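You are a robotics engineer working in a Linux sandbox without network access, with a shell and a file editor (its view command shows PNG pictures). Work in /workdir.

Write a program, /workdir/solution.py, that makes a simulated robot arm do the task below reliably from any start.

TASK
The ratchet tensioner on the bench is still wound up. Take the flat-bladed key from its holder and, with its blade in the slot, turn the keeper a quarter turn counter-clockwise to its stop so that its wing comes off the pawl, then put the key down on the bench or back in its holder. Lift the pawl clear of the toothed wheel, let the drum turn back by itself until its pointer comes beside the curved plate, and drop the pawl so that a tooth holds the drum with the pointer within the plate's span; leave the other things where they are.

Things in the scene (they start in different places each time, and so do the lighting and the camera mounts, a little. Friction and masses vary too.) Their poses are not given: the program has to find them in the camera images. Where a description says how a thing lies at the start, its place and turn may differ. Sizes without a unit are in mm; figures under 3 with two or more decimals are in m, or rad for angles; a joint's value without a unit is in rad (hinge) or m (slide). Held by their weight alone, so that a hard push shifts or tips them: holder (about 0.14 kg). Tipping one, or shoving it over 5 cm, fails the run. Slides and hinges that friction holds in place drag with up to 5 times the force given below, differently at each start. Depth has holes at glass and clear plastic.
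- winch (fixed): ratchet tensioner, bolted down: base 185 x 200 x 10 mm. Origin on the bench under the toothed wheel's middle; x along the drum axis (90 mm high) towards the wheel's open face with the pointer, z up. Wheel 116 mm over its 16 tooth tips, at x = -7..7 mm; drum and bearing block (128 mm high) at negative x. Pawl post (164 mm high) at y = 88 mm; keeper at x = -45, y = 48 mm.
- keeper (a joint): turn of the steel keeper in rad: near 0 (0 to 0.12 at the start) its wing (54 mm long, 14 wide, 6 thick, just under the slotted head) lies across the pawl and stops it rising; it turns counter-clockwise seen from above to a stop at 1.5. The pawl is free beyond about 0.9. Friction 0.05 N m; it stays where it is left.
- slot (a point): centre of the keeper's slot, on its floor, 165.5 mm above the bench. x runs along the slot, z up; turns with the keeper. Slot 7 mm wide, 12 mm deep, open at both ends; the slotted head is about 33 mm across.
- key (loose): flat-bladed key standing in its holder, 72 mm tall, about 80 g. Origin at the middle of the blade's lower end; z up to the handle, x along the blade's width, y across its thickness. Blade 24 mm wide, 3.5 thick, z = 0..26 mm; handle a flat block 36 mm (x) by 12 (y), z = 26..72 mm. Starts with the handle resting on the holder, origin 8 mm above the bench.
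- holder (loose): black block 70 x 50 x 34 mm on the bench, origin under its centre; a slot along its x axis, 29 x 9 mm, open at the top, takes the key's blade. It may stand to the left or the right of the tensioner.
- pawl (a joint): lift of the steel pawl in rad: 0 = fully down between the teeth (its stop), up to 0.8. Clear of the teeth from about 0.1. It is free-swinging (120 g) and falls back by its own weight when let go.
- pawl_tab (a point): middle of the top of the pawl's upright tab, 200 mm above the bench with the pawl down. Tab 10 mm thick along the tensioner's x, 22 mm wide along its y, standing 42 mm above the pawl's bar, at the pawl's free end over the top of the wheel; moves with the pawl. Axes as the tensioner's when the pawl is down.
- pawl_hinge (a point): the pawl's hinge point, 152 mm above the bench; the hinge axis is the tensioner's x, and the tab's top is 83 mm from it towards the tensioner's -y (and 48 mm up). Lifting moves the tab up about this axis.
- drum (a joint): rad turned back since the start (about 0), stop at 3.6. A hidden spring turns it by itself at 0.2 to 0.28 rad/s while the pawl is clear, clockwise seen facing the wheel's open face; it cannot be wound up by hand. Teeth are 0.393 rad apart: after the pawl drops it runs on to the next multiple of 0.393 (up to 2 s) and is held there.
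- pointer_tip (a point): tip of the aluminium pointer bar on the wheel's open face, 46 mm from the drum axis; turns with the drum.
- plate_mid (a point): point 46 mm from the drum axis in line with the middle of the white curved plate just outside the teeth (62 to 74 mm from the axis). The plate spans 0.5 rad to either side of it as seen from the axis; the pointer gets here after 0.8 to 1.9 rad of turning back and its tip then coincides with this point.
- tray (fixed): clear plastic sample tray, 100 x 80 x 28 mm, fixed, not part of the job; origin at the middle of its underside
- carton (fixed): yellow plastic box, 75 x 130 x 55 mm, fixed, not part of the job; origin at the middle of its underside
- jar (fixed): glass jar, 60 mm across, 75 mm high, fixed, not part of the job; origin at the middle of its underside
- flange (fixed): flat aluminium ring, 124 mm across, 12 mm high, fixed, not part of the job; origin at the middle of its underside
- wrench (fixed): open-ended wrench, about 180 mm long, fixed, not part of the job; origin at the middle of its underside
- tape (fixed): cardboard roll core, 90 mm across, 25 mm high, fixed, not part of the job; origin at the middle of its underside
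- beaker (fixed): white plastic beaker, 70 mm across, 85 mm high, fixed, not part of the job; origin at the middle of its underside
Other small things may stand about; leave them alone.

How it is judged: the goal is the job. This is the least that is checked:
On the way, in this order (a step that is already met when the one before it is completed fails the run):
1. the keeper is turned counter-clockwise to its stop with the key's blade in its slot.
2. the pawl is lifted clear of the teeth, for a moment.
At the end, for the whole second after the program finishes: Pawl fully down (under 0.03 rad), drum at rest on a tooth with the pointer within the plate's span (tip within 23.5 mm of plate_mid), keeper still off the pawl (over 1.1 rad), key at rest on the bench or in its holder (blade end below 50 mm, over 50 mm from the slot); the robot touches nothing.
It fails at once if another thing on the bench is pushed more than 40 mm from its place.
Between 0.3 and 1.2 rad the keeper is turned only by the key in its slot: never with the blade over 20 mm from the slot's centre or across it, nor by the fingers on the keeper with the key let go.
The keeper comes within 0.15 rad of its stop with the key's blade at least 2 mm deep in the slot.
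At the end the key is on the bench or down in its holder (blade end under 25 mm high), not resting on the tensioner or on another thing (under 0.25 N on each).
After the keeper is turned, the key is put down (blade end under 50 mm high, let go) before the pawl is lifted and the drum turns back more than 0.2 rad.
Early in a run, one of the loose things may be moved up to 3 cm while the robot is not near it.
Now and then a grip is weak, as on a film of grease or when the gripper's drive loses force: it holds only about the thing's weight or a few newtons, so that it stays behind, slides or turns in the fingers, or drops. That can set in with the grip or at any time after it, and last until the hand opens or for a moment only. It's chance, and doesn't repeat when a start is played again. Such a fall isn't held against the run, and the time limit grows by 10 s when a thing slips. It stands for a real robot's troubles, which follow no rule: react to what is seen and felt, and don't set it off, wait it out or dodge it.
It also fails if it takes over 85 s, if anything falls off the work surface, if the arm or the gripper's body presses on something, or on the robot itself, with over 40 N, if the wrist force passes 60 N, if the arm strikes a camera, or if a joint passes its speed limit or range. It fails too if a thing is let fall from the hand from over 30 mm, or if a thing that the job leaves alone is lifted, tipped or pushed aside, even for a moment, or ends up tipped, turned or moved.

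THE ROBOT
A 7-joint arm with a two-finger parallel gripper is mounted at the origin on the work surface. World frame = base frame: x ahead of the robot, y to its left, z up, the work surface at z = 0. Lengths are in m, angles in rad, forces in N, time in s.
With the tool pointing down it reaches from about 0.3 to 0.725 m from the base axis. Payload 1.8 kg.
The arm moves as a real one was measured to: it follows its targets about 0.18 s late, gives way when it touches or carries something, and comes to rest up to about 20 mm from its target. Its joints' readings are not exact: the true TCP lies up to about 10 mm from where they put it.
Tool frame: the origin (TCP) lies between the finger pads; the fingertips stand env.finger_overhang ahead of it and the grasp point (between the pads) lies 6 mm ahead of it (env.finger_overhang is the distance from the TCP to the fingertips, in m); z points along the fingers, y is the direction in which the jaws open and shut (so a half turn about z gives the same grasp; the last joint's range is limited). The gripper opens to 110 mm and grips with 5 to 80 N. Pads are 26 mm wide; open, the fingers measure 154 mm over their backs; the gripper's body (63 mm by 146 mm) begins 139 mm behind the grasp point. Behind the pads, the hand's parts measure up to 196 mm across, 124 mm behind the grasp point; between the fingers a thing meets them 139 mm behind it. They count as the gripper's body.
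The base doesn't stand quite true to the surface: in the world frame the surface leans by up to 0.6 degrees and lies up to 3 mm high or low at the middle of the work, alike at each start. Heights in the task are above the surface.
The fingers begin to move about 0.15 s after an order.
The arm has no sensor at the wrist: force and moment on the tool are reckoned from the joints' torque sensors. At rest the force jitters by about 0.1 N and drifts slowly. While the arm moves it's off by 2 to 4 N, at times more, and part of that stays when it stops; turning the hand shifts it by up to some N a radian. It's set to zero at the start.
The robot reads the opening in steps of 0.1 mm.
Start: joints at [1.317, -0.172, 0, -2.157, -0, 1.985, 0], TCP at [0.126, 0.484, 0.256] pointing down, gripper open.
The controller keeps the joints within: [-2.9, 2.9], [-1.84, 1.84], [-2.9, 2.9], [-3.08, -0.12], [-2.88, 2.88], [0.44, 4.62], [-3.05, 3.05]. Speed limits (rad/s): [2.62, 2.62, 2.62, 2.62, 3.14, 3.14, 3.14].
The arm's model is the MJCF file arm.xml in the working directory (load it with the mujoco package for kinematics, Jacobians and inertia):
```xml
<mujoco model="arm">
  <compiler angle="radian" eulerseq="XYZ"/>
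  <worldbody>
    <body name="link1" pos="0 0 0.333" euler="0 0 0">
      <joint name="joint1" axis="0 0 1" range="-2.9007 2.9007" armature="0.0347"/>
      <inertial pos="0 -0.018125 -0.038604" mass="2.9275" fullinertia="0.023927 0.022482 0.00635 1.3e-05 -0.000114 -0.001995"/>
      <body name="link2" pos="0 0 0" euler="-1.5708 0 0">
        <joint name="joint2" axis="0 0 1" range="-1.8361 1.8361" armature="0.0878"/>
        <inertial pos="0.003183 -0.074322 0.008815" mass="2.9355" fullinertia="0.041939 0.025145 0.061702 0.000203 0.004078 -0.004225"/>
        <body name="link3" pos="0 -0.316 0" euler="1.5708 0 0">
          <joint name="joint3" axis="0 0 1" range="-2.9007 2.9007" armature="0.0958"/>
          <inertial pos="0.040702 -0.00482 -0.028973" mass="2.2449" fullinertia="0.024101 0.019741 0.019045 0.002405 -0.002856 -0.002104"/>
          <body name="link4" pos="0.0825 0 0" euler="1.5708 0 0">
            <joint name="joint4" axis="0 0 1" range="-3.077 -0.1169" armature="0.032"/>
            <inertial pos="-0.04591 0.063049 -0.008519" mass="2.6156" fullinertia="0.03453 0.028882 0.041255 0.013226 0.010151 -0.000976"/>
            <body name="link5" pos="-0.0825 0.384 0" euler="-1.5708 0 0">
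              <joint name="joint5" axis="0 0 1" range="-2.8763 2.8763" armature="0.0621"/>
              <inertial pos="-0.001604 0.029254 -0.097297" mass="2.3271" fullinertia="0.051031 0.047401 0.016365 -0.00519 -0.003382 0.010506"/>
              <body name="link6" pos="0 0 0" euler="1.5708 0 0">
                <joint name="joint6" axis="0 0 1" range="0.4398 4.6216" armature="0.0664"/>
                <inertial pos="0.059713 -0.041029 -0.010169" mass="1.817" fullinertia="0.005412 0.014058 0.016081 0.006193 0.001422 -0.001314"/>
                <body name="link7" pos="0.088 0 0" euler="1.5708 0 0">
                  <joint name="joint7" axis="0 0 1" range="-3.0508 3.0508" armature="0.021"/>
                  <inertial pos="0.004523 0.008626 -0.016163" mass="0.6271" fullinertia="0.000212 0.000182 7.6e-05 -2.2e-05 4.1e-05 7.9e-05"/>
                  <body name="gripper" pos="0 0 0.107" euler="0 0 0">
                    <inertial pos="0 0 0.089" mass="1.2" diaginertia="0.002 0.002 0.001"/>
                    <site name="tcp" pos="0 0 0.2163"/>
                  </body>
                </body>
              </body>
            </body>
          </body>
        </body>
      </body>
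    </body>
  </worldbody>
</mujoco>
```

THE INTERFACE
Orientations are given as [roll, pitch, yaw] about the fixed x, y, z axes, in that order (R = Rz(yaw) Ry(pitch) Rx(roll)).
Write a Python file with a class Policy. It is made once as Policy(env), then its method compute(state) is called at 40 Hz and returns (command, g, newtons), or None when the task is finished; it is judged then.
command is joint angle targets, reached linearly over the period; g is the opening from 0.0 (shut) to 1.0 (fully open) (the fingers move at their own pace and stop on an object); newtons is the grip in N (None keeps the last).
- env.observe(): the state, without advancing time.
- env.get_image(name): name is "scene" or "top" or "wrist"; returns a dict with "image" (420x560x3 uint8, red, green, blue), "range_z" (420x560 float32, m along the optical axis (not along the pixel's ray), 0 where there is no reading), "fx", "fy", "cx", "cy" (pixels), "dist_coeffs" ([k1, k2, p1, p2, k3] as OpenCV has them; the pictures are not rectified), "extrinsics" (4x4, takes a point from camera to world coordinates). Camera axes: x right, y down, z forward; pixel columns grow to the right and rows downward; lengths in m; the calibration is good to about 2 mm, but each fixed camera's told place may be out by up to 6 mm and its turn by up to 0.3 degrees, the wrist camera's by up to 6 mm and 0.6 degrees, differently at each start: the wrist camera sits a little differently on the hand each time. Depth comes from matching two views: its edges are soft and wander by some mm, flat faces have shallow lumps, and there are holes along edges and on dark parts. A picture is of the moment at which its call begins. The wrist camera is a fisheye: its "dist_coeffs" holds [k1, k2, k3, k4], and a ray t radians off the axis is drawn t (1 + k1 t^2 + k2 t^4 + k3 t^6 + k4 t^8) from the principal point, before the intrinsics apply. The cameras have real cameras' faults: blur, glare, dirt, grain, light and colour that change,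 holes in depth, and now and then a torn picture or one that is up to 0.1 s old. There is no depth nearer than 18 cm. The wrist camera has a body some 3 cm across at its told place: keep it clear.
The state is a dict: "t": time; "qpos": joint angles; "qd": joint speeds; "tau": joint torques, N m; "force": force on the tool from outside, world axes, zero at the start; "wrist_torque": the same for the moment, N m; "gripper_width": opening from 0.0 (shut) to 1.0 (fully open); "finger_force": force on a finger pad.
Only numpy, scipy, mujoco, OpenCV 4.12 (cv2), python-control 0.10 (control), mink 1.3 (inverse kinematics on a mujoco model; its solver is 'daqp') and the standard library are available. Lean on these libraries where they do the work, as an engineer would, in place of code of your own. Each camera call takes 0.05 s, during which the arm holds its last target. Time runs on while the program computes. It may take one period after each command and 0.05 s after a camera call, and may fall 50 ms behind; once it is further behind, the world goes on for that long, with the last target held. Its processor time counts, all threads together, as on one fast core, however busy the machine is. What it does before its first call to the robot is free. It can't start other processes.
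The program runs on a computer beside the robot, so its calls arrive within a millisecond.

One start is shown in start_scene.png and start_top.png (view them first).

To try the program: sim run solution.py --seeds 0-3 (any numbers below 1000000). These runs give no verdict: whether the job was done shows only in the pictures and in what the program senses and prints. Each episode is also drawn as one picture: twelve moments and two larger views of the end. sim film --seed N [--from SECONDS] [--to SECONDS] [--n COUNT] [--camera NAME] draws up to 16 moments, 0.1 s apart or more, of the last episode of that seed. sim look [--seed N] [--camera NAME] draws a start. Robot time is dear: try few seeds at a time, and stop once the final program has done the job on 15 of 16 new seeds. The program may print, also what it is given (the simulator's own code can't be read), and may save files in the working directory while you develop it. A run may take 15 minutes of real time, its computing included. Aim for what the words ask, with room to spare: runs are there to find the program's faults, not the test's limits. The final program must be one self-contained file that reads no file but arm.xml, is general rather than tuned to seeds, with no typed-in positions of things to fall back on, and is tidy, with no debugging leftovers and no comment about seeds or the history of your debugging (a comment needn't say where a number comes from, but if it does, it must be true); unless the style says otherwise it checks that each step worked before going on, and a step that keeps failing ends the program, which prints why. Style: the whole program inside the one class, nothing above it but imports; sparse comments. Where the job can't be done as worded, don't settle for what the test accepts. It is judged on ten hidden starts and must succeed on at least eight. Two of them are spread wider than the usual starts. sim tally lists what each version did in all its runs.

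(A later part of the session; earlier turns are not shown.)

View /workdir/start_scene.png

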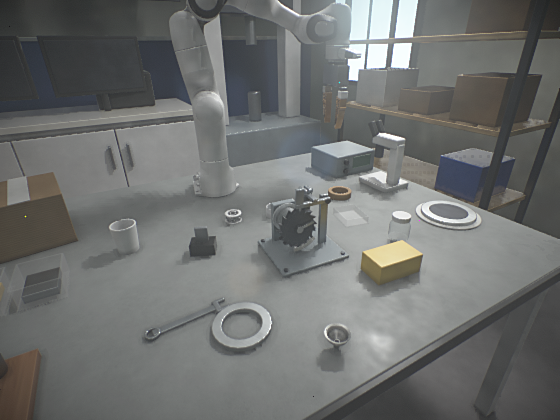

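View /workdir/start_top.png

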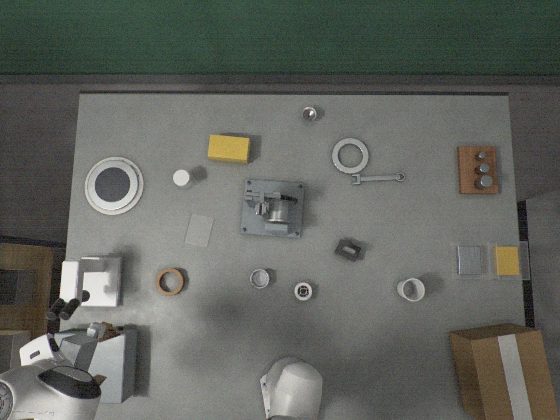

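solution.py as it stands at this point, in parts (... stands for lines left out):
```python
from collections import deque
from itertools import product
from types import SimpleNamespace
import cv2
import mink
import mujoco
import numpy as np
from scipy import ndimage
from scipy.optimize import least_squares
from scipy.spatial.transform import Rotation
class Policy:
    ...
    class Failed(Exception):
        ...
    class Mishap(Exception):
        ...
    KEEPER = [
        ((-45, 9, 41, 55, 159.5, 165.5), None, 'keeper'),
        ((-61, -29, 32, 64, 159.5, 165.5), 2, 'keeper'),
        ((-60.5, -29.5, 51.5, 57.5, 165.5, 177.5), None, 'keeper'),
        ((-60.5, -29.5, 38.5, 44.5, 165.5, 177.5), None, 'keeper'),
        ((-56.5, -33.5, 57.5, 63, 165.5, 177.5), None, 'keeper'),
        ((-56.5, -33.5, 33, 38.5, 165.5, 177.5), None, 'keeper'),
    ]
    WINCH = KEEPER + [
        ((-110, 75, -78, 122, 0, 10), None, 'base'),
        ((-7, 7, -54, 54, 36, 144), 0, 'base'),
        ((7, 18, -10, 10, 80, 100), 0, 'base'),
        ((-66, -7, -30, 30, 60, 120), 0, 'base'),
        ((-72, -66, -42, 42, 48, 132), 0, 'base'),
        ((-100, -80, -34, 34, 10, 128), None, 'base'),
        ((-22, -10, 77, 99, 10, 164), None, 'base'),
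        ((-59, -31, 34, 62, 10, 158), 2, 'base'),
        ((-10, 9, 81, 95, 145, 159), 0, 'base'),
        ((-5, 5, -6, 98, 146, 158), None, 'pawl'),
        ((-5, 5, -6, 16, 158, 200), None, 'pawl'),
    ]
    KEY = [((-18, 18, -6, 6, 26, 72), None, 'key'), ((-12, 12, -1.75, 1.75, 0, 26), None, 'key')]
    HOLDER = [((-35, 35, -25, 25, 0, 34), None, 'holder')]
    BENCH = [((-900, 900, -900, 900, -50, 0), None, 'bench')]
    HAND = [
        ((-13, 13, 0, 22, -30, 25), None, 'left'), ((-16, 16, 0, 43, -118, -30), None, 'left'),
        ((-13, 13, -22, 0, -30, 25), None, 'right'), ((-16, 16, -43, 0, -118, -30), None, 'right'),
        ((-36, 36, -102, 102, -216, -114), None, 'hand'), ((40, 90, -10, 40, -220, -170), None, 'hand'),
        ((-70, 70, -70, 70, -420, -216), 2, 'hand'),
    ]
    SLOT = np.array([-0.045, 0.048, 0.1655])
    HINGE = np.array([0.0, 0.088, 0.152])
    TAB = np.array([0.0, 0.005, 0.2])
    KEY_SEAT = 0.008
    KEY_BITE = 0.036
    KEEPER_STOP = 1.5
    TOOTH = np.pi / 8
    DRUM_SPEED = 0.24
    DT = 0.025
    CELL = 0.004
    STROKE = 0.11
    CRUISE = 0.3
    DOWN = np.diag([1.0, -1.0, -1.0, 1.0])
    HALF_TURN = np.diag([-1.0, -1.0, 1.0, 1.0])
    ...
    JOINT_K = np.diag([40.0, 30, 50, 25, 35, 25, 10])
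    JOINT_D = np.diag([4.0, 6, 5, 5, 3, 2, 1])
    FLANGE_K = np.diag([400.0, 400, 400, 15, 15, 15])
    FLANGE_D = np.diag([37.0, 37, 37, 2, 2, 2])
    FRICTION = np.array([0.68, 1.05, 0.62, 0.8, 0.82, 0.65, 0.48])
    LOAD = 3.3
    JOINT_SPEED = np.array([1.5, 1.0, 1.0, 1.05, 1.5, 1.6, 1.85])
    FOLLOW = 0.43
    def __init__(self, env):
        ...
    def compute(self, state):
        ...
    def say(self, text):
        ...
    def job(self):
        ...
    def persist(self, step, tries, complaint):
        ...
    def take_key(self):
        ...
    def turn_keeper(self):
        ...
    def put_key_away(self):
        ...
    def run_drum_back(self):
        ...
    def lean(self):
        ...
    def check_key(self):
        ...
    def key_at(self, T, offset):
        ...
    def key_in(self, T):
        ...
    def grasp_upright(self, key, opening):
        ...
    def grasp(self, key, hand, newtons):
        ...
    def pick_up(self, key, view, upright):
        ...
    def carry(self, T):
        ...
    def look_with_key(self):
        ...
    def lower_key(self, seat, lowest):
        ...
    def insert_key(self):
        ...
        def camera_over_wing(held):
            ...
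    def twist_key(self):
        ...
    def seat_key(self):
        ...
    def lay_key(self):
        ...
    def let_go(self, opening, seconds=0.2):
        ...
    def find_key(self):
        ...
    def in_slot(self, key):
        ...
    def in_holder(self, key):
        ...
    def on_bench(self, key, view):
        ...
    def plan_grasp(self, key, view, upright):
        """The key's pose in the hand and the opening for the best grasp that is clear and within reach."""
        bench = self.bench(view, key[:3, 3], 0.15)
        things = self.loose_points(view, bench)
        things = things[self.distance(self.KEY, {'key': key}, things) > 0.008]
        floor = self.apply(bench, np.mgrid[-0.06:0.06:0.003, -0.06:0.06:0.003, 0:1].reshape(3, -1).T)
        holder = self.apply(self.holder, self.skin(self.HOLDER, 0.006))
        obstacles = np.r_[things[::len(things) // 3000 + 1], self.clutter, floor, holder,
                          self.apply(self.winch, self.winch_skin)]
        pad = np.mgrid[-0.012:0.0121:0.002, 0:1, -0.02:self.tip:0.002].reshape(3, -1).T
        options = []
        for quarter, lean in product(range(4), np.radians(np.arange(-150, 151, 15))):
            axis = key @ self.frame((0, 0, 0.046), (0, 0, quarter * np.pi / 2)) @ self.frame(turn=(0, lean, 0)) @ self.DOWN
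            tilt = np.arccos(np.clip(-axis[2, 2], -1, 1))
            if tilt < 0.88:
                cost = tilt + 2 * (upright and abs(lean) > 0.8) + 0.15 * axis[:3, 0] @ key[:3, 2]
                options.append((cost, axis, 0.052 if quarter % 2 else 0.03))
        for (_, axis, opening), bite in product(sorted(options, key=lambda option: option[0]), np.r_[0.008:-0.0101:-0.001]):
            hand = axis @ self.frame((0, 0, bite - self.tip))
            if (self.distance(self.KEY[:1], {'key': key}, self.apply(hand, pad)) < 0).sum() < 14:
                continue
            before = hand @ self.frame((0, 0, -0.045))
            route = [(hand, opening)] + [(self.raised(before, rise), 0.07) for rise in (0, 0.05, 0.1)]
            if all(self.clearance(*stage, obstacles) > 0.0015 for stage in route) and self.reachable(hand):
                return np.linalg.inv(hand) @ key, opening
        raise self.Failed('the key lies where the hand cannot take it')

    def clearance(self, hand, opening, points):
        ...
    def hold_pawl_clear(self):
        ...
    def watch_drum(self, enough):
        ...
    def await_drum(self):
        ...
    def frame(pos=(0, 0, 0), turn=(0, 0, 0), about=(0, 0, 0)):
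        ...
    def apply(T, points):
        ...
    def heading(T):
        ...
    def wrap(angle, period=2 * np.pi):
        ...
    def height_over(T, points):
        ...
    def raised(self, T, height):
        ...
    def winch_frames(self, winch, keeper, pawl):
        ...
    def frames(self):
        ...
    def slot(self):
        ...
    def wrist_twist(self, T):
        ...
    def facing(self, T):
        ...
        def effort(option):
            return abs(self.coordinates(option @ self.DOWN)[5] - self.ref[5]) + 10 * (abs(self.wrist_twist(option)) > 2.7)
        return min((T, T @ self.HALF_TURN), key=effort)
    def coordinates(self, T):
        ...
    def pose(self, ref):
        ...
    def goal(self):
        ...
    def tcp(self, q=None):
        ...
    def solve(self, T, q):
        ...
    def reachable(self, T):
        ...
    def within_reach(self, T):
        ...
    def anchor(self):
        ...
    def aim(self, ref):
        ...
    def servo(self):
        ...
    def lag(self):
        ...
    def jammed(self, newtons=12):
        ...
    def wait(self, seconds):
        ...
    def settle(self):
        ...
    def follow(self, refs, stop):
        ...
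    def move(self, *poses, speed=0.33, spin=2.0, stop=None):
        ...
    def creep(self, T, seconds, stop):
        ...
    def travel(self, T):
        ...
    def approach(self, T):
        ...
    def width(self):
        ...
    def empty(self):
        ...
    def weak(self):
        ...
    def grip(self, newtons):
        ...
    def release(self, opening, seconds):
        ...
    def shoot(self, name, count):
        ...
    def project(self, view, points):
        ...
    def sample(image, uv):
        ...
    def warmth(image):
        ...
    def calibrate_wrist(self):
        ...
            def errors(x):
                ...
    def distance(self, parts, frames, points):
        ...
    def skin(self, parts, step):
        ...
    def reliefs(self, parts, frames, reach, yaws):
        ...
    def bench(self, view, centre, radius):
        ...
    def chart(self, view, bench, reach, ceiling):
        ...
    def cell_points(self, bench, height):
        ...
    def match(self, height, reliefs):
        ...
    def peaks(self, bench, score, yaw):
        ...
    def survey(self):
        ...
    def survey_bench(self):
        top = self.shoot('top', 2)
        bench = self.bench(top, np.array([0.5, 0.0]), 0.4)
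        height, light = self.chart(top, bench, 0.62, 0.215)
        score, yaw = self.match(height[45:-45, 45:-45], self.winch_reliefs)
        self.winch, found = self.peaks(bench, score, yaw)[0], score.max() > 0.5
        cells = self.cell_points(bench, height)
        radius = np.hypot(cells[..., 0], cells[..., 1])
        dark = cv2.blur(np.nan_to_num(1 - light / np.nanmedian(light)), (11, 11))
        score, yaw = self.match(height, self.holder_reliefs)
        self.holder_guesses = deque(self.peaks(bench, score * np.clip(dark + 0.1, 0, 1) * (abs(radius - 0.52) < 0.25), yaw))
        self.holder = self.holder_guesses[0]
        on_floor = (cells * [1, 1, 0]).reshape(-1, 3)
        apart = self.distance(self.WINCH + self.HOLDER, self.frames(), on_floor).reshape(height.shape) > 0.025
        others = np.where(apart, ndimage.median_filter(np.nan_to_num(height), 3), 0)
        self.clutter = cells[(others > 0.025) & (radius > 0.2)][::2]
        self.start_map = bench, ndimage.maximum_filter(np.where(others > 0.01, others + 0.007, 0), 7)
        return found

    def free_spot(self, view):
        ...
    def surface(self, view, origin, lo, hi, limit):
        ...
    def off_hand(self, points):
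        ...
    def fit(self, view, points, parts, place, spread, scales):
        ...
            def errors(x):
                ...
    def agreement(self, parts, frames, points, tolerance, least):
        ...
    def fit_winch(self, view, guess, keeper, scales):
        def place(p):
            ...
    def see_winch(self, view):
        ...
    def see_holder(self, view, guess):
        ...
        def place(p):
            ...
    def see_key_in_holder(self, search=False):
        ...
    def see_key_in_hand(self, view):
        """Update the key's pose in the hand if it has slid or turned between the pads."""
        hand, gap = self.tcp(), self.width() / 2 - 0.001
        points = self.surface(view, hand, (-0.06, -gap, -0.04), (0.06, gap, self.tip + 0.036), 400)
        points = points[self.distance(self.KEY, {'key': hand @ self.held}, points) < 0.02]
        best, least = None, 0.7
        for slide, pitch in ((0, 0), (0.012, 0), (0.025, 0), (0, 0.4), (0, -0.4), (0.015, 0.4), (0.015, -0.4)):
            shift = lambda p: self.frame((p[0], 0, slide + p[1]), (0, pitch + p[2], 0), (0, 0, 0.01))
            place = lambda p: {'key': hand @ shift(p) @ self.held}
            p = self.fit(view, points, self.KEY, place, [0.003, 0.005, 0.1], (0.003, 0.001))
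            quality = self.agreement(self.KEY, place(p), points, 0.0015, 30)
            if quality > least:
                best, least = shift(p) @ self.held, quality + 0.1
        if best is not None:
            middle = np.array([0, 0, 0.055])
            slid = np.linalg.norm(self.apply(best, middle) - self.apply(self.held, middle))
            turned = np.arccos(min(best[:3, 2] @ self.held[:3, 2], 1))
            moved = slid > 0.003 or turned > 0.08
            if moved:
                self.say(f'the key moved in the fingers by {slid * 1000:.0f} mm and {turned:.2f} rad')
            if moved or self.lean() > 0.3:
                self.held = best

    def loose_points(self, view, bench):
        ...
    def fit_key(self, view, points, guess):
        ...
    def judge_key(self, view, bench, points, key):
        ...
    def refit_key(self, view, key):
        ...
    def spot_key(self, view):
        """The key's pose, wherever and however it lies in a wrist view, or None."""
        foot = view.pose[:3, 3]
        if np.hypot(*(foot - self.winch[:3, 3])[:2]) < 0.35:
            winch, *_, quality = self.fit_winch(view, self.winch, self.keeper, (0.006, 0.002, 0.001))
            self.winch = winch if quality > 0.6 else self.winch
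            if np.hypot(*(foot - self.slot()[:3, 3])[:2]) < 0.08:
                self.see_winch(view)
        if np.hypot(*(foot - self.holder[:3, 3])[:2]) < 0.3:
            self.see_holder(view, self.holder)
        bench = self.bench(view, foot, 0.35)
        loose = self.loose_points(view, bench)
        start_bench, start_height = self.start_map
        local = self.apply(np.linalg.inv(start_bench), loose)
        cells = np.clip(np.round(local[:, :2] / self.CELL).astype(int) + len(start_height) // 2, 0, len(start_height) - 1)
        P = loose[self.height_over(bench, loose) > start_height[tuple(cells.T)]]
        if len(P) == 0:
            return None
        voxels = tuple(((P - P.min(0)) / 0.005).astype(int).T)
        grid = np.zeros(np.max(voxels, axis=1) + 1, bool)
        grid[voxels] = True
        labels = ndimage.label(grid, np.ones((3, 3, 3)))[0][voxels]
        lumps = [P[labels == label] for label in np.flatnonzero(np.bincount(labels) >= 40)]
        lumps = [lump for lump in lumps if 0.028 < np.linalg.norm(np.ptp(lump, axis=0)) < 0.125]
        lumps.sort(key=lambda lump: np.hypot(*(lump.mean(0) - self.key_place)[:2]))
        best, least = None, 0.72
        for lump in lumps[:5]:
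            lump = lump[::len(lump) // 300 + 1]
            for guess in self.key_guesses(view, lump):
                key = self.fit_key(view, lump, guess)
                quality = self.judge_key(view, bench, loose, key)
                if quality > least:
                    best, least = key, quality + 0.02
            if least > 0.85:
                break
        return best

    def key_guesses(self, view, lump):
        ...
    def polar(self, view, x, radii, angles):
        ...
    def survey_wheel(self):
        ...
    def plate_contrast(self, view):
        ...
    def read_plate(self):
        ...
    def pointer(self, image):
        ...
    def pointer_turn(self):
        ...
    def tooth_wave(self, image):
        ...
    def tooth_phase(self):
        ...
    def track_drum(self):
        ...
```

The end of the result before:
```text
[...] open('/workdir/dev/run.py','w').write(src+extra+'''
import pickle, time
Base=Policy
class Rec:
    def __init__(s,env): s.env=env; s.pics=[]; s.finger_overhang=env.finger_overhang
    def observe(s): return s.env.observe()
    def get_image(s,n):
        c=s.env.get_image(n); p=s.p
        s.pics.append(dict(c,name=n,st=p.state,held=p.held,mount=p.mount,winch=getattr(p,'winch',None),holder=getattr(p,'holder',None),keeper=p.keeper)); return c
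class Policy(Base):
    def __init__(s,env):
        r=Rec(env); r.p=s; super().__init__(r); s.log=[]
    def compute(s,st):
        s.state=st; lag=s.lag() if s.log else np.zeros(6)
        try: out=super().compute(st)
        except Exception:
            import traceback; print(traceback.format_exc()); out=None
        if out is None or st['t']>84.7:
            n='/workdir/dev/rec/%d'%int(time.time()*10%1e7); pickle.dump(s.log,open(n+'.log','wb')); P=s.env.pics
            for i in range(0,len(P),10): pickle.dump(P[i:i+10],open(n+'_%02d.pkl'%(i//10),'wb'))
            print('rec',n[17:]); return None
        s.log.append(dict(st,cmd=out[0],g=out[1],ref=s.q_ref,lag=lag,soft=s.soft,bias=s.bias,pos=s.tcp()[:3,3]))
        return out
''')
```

```bash
cd /workdir && cat -n solution.py | sed -n 788,884p
```

```bash
cd /workdir && cat -n solution.py | sed -n 1100,1200p; awk 'length>120{print FILENAME": "FNR": "length}' solution.py; python -m pyflakes solution.py 2>&1 | head
```

```text
   788	        contrast = self.sample(warm, uv + 1.5 * inward) - self.sample(warm, uv - 1.5 * inward)
   789	        shift = shifts[np.minimum(contrast, 0.5).sum(1).argmax()]
   790	        place = lambda x: hand @ self.frame(shift + 0.004 * x[:3], 0.003 * x[3:], (0, 0, tip))
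   791	        image, x = cv2.GaussianBlur(view.image, (0, 0), 0.6), np.zeros(6)
   792	        for reach in (3, 2, 1.5):
   793	            ends = self.project(view, self.apply(place(x), lines))
   794	            steps = np.arange(-reach - 0.5, reach + 0.6, 0.25)
   795	            spots = np.linspace(ends[:, 0], ends[:, 1], 7, axis=1)
   796	            profile = self.sample(image, spots[:, :, None] + inward[:, None, None] * steps[:, None]).mean(1)
   797	            slope = ndimage.gaussian_filter1d(np.linalg.norm(profile[:, 4:] - profile[:, :-4], axis=-1), 1.0)
   798	            edge = ends.mean(1) + inward * steps[slope.argmax(1) + 2, None]
   799	
   800	            def errors(x):
   801	                middle = self.project(view, self.apply(place(x), lines)).mean(1)
   802	                return np.r_[((middle - edge) * inward).sum(1) / (0.2 * reach), 0.5 * x]
   803	            x = least_squares(errors, x, loss='cauchy', max_nfev=8).x
   804	        self.mount = np.linalg.inv(view.pose) @ hand @ np.linalg.inv(place(x)) @ view.pose
   805	        return np.median(np.abs(errors(x)[:len(lines)])) < 1
   806	
   807	    # ---- shapes
   808	
   809	    def distance(self, parts, frames, points):
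   810	        """Signed distance from points to the parts."""
   811	        local = {name: self.apply(np.linalg.inv(frames[name]), points).T.copy() for name in {p[2] for p in parts}}
   812	        best = np.inf
   813	        for box, axis, name in parts:
   814	            lo, hi = np.reshape(box, (3, 2)).T[..., None] / 1000
   815	            d, half = np.abs(local[name] - (lo + hi) / 2), (hi - lo) / 2
   816	            if axis is None:
   817	                d -= half
   818	            else:
   819	                d = np.array([d[axis] - half[axis], np.hypot(d[axis - 1], d[axis - 2]) - half[axis - 1]])
   820	            best = np.minimum(best, np.sqrt((np.maximum(d, 0) ** 2).sum(0)) + np.minimum(d.max(0), 0))
   821	        return best
   822	
   823	    def skin(self, parts, step):
   824	        """Points on and just under the surface of the parts, in their own frame."""
   825	        spans = [np.reshape(box, (3, 2)) / 1000 for box, _, _ in parts]
   826	        points = np.array([point for span in spans
   827	                           for point in product(*[np.linspace(a, b, 2 + int((b - a) / step)) for a, b in span])])
   828	        depth = -self.distance(parts, {name: np.eye(4) for _, _, name in parts}, points)
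   829	        return points[(depth > -1e-6) & (depth < step / 2)]
   830	
   831	    # ---- finding things in height maps
   832	
   833	    def reliefs(self, parts, frames, reach, yaws):
   834	        """Height maps of the parts seen from above, one for each yaw."""
   835	        n = round(reach / self.CELL)
   836	        xy, z = np.arange(-n, n + 1) * self.CELL, np.arange(0, 0.204, 0.002)
   837	        grid = np.stack(np.meshgrid(xy, xy, z, indexing='ij'), -1)
   838	        solid = self.distance(parts, frames, grid.reshape(-1, 3)).reshape(grid.shape[:3]) < 1e-4
   839	        height = (solid * z).max(-1).astype(np.float32)
   840	        return {yaw: ndimage.rotate(height, np.degrees(yaw), reshape=False, order=1) for yaw in yaws}
   841	
   842	    def bench(self, view, centre, radius):
   843	        """Frame on the bench under centre, z along the bench's normal."""
   844	        P = view.cloud[::3, ::3].reshape(-1, 3).astype(float)
   845	        P = P[(np.hypot(*(P[:, :2] - centre[:2]).T) < radius) & (np.abs(P[:, 2]) < 0.03)]
   846	        if view.name == 'wrist':
   847	            P = P[self.distance(self.WINCH, self.frames(), P) > 0.012]
   848	        if len(P) < 50:
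   849	            raise self.Mishap(f'the {view.name} camera does not see the bench')
   850	        A = np.c_[P[:, :2] - centre[:2], np.ones(len(P))]
   851	        plane = np.array([0, 0, np.median(P[:, 2])])
   852	        for band in (0.012, 0.008, 0.005, 0.004, 0.003):
   853	            near = np.abs(P[:, 2] - A @ plane) < band
   854	            plane = np.linalg.lstsq(A[near], P[near, 2], rcond=None)[0]
   855	        return self.frame((*centre[:2], plane[2]), (plane[1], -plane[0], 0))
   856	
   857	    def chart(self, view, bench, reach, ceiling):
   858	        """Height and brightness maps of the bench around a frame."""
   859	        n = round(reach / self.CELL)
   860	        P = self.apply(np.linalg.inv(bench).astype(np.float32), view.cloud.reshape(-1, 3))
   861	        ok = (np.abs(P[:, 0]) < reach) & (np.abs(P[:, 1]) < reach) & (P[:, 2] > -0.025) & (P[:, 2] < ceiling)
   862	        if view.name == 'wrist':
   863	            ok &= view.smooth.ravel()
   864	        P, grey = P[ok], view.image.reshape(-1, 3)[ok].mean(1)
   865	        order = np.argsort(P[:, 2])
   866	        i, j = (np.round(P[order, :2] / self.CELL).astype(int) + n).T
   867	        height, light = np.full((2, 2 * n + 1, 2 * n + 1), np.nan, np.float32)
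   868	        height[i, j], light[i, j] = P[order, 2], grey[order]
   869	        return height, light
   870	
   871	    def cell_points(self, bench, height):
   872	        xy = (np.indices(height.shape) - len(height) // 2) * self.CELL
   873	        return self.apply(bench, np.dstack([*xy, np.nan_to_num(height)]))
   874	
   875	    def match(self, height, reliefs):
   876	        """For each cell of a height map: how well the best relief agrees with it (at most 1), and its yaw."""
   877	        seen, height = np.isfinite(height).astype(np.float32), np.nan_to_num(height)
   878	        slide = lambda image, kernel: cv2.filter2D(image, -1, kernel, borderType=cv2.BORDER_CONSTANT)
   879	        scores = []
   880	        for relief in reliefs.values():
   881	            area = ndimage.maximum_filter(relief > 0.002, 7).astype(np.float32)
   882	            scores.append((2 * slide(height, relief) - slide(height ** 2, area))
   883	                          / (slide(seen, relief ** 2) + 0.1 * (relief ** 2).sum()))
   884	        return np.max(scores, 0).clip(0), np.array(list(reliefs))[np.argmax(scores, 0)]
```

```text
  1100	        labels = ndimage.label(grid, np.ones((3, 3, 3)))[0][voxels]
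  1101	        lumps = [P[labels == label] for label in np.flatnonzero(np.bincount(labels) >= 40)]
  1102	        lumps = [lump for lump in lumps if 0.028 < np.linalg.norm(np.ptp(lump, axis=0)) < 0.125]
  1103	        lumps.sort(key=lambda lump: np.hypot(*(lump.mean(0) - self.key_place)[:2]))
  1104	        best, least = None, 0.72
  1105	        for lump in lumps[:5]:
  1106	            lump = lump[::len(lump) // 300 + 1]
  1107	            for guess in self.key_guesses(view, lump):
  1108	                key = self.fit_key(view, lump, guess)
  1109	                quality = self.judge_key(view, bench, loose, key)
  1110	                if quality > least:
  1111	                    best, least = key, quality + 0.02
  1112	            if least > 0.85:
  1113	                break
  1114	        return best
  1115	
  1116	    def key_guesses(self, view, lump):
  1117	        """Key poses that might explain a lump of points: standing in a slot, or a face of it on the lump."""
  1118	        middle = lump.mean(0)
  1119	        for seat in (self.slot(), self.holder @ self.frame((0, 0, self.KEY_SEAT))):
  1120	            x, y, z = self.apply(np.linalg.inv(seat), middle)
  1121	            if np.hypot(x, y) < 0.035 and z > 0.035:
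  1122	                yield seat @ self.frame(turn=(-np.arctan2(y, z), 0, 0))
  1123	        length, _, normal = np.linalg.svd(lump - middle, full_matrices=False)[2]
  1124	        normal = normal * np.sign(normal @ (view.pose[:3, 3] - middle))
  1125	        face = np.eye(4)
  1126	        face[:3] = np.c_[np.cross(normal, length), normal, length, middle]
  1127	        for quarter in range(4):
  1128	            yield face @ self.frame(turn=(0, quarter * np.pi / 2, 0)) @ self.frame((0, -0.006, -0.042))
  1129	        top = lump[lump[:, 2] > lump[:, 2].max() - 0.006].mean(0)
  1130	        for turn in (0, np.pi):
  1131	            level = self.frame(top, (0, 0, np.arctan2(length[1], length[0]) + turn))
  1132	            yield level @ self.frame(turn=(0, np.pi / 2, 0)) @ self.frame((0.018, 0, -0.049))
  1133	
  1134	    # ---- the wheel's face, in the scene camera
  1135	
  1136	    def polar(self, view, x, radii, angles):
  1137	        """Pixels of a polar grid about the drum's axis; angles run clockwise from the tensioner's y."""
  1138	        y, z = np.outer(radii, np.cos(angles)), 0.09 - np.outer(radii, np.sin(angles))
  1139	        return self.project(view, self.apply(self.wheel, np.dstack([x + 0 * y, y, z])))
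  1140	
  1141	    def survey_wheel(self):
  1142	        """Place the tensioner in the scene camera's own picture, and read the pointer and the plate there."""
  1143	        view = self.shoot('scene', 10)
  1144	        guess = self.bench(view, self.winch[:3, 3], 0.3) @ self.frame(turn=(0, 0, self.heading(self.winch)))
  1145	        away = guess[:2, 3] - view.pose[:2, 3]
  1146	        guess[:2, 3] += 0.012 * away / np.linalg.norm(away)
  1147	        self.wheel, _, _, quality = self.fit_winch(view, guess, self.keeper, (0.006, 0.004, 0.002))
  1148	        self.angles = np.linspace(-np.pi, np.pi, 256, endpoint=False)
  1149	        self.pointer_pixels = self.polar(view, 0.011, np.arange(0.02, 0.041, 0.002), self.angles)
  1150	        self.tooth_pixels = self.polar(view, 0.005, np.arange(0.051, 0.058, 0.002), self.angles)
  1151	        self.pointer_start = self.pointer(view.image)
  1152	        self.plate_places = np.arange(0.76, 1.95, 0.02)
  1153	        self.plate_scores = self.plate_contrast(view)
  1154	        return quality > 0.6
  1155	
  1156	    def plate_contrast(self, view):
  1157	        """For each place the plate may have: how much warmer its colour is than the grey around it."""
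  1158	        turns = np.arange(0.0, 2.7, 0.02)
  1159	        radii = np.r_[0.064:0.0725:0.002, 0.079:0.0875:0.002]
  1160	        bands = self.sample(view.image, self.polar(view, 0.003, radii, self.pointer_start + turns))
  1161	        warm = self.warmth(bands.reshape(2, 5, -1, 3).mean(1))
  1162	        ring, outside = np.clip(warm - np.median(warm[1, turns > 1]), -0.03, 0.1)
  1163	        offset = turns - self.plate_places[:, None]
  1164	        mean = lambda values, a, b: np.array([values[(row > a) & (row < b)].mean() for row in offset])
  1165	        around = mean(ring, -0.75, -0.55) + mean(ring, 0.55, 0.75) + 2 * mean(outside, -0.5, 0.5)
  1166	        return mean(ring, -0.5, 0.5) - around / 6
  1167	
  1168	    def read_plate(self):
  1169	        """Choose the tooth that leaves the pointer nearest the plate's middle."""
  1170	        view = self.shoot('scene', 10)
  1171	        scores = (self.plate_scores + self.plate_contrast(view)) / 2
  1172	        if scores.max() < 0.01:
  1173	            raise self.Failed('the plate is not to be seen')
  1174	        self.plate = self.plate_places[scores.argmax()]
  1175	        self.drop_angle = (round(self.plate / self.TOOTH) - 0.5) * self.TOOTH
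  1176	        self.teeth_start = self.tooth_wave(view.image)
  1177	
  1178	    def pointer(self, image):
  1179	        light = np.median(self.sample(image.astype(np.float32).mean(-1), self.pointer_pixels), axis=0)
  1180	        ridge = ndimage.gaussian_filter1d(light, 4, mode='wrap') - ndimage.gaussian_filter1d(light, 12, mode='wrap')
  1181	        return self.angles[ridge.argmax()]
  1182	
  1183	    def pointer_turn(self):
  1184	        return self.wrap(self.pointer(self.shoot('scene', 3).image) - self.pointer_start)
  1185	
  1186	    def tooth_wave(self, image):
  1187	        ring = np.log(self.sample(image.astype(np.float32).mean(-1), self.tooth_pixels).mean(0) + 1)
  1188	        return np.fft.fft(ring) * np.exp(-0.5 * ((np.arange(len(ring)) - 16) / 2.5) ** 2)
  1189	
  1190	    def tooth_phase(self):
  1191	        """The drum's turn since the start, but for whole teeth."""
  1192	        return np.angle(np.vdot(self.tooth_wave(self.env.get_image('scene')['image']), self.teeth_start)) / 16
  1193	
  1194	    def track_drum(self):
  1195	        expected = self.drum + self.DRUM_SPEED * (self.state['t'] - self.drum_time)
  1196	        self.drum_time = self.state['t']
  1197	        self.drum = expected + np.clip(self.wrap(self.tooth_phase() - expected, self.TOOTH), -0.07, 0.07)
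  1198	        return self.drum
solution.py: 436: 123
solution.py: 441: 124
solution.py: 538: 122
solution.py: 910: 124
solution.py: 1093: 122
```

```bash
cd /workdir && python - <<'E'
s=open('solution.py').read()
def r(a,b):
    global s
    assert s.count(a)==1,a
    s=s.replace(a,b)
r("""            axis = key @ self.frame((0, 0, 0.046), (0, 0, quarter * np.pi / 2)) @ self.frame(turn=(0, lean, 0)) @ self.DOWN
""","""            handle = key @ self.frame((0, 0, 0.046), (0, 0, quarter * np.pi / 2))
            axis = handle @ self.frame(turn=(0, lean, 0)) @ self.DOWN
""")
r("""        for (_, axis, opening), bite in product(sorted(options, key=lambda option: option[0]), np.r_[0.008:-0.0101:-0.001]):
""","""        options.sort(key=lambda option: option[0])
        for (_, axis, opening), bite in product(options, np.r_[0.008:-0.0101:-0.001]):
""")
r("""            return abs(self.coordinates(option @ self.DOWN)[5] - self.ref[5]) + 10 * (abs(self.wrist_twist(option)) > 2.7)
""","""            turn = abs(self.coordinates(option @ self.DOWN)[5] - self.ref[5])
            return turn + 10 * (abs(self.wrist_twist(option)) > 2.7)
""")
r("""        self.holder_guesses = deque(self.peaks(bench, score * np.clip(dark + 0.1, 0, 1) * (abs(radius - 0.52) < 0.25), yaw))
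""","""        score = score * np.clip(dark + 0.1, 0, 1) * (abs(radius - 0.52) < 0.25)
        self.holder_guesses = deque(self.peaks(bench, score, yaw))
""")
r("""        cells = np.clip(np.round(local[:, :2] / self.CELL).astype(int) + len(start_height) // 2, 0, len(start_height) - 1)
""","""        size = len(start_height)
        cells = np.clip(np.round(local[:, :2] / self.CELL).astype(int) + size // 2, 0, size - 1)
""")
r("""                self.say(f'the key moved in the fingers by {slid * 1000:.0f} mm and {turned:.2f} rad')
""","""                self.say(f'the key sits {slid * 1000:.0f} mm and {turned:.2f} rad off its place in the fingers')
""")
open('solution.py','w').write(s)
E
time sim run solution.py --seeds 100-103
```

```text
seed 100: ran (42.14 s, 1.24 s of it while the program computed)
  peaks (forces smoothed over 0.04 s; joint_speed as a share of its limit): {'wrist_N': 4.55, 'joint_speed': 0.6}
  printed:
     20.0 s  keeper at 1.53 rad
     27.9 s  key back in its holder
     40.5 s  pawl down, drum at 1.18 rad (pointer 1.10), plate at 1.10 rad
     40.5 s  done
seed 101: ran (42.67 s, 1.04 s of it while the program computed)
  peaks (forces smoothed over 0.04 s; joint_speed as a share of its limit): {'wrist_N': 5.49, 'joint_speed': 0.6}
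  printed:
     11.8 s  the key sits 3 mm and 0.01 rad off its place in the fingers
     20.8 s  keeper at 1.54 rad
     29.5 s  key back in its holder
     41.0 s  pawl down, drum at 0.78 rad (pointer 0.76), plate at 0.82 rad
     41.0 s  done
seed 102: ran (44.85 s, 1.05 s of it while the program computed)
  peaks (forces smoothed over 0.04 s; joint_speed as a share of its limit): {'wrist_N': 6.73, 'joint_speed': 0.65}
  printed:
     14.3 s  the key sits 3 mm and 0.01 rad off its place in the fingers
     22.0 s  keeper at 1.53 rad
     30.0 s  key back in its holder
     43.2 s  pawl down, drum at 1.18 rad (pointer 1.33), plate at 1.12 rad
     43.2 s  done
seed 103: ran (47.66 s, 1.73 s of it while the program computed)
  peaks (forces smoothed over 0.04 s; joint_speed as a share of its limit): {'wrist_N': 6.72, 'joint_speed': 0.55}
  printed:
     11.3 s  the key sits 3 mm and 0.02 rad off its place in the fingers
     21.1 s  keeper at 1.55 rad
     30.4 s  key back in its holder
     46.0 s  pawl down, drum at 1.96 rad (pointer 2.04), plate at 1.94 rad
     46.0 s  done
seed 100 drawn, picture: /workdir/pics/film_30_100.png
seed 101 drawn, picture: /workdir/pics/film_30_101.png
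seed 102 drawn, picture: /workdir/pics/film_30_102.png
seed 103 drawn, picture: /workdir/pics/film_30_103.png
4 run

real	2m3.234s
user	0m0.047s
sys	0m0.009s
```

View /workdir/pics/film_30_100.png

View /workdir/pics/film_30_101.png

View /workdir/pics/film_30_102.png

View /workdir/pics/film_30_103.png

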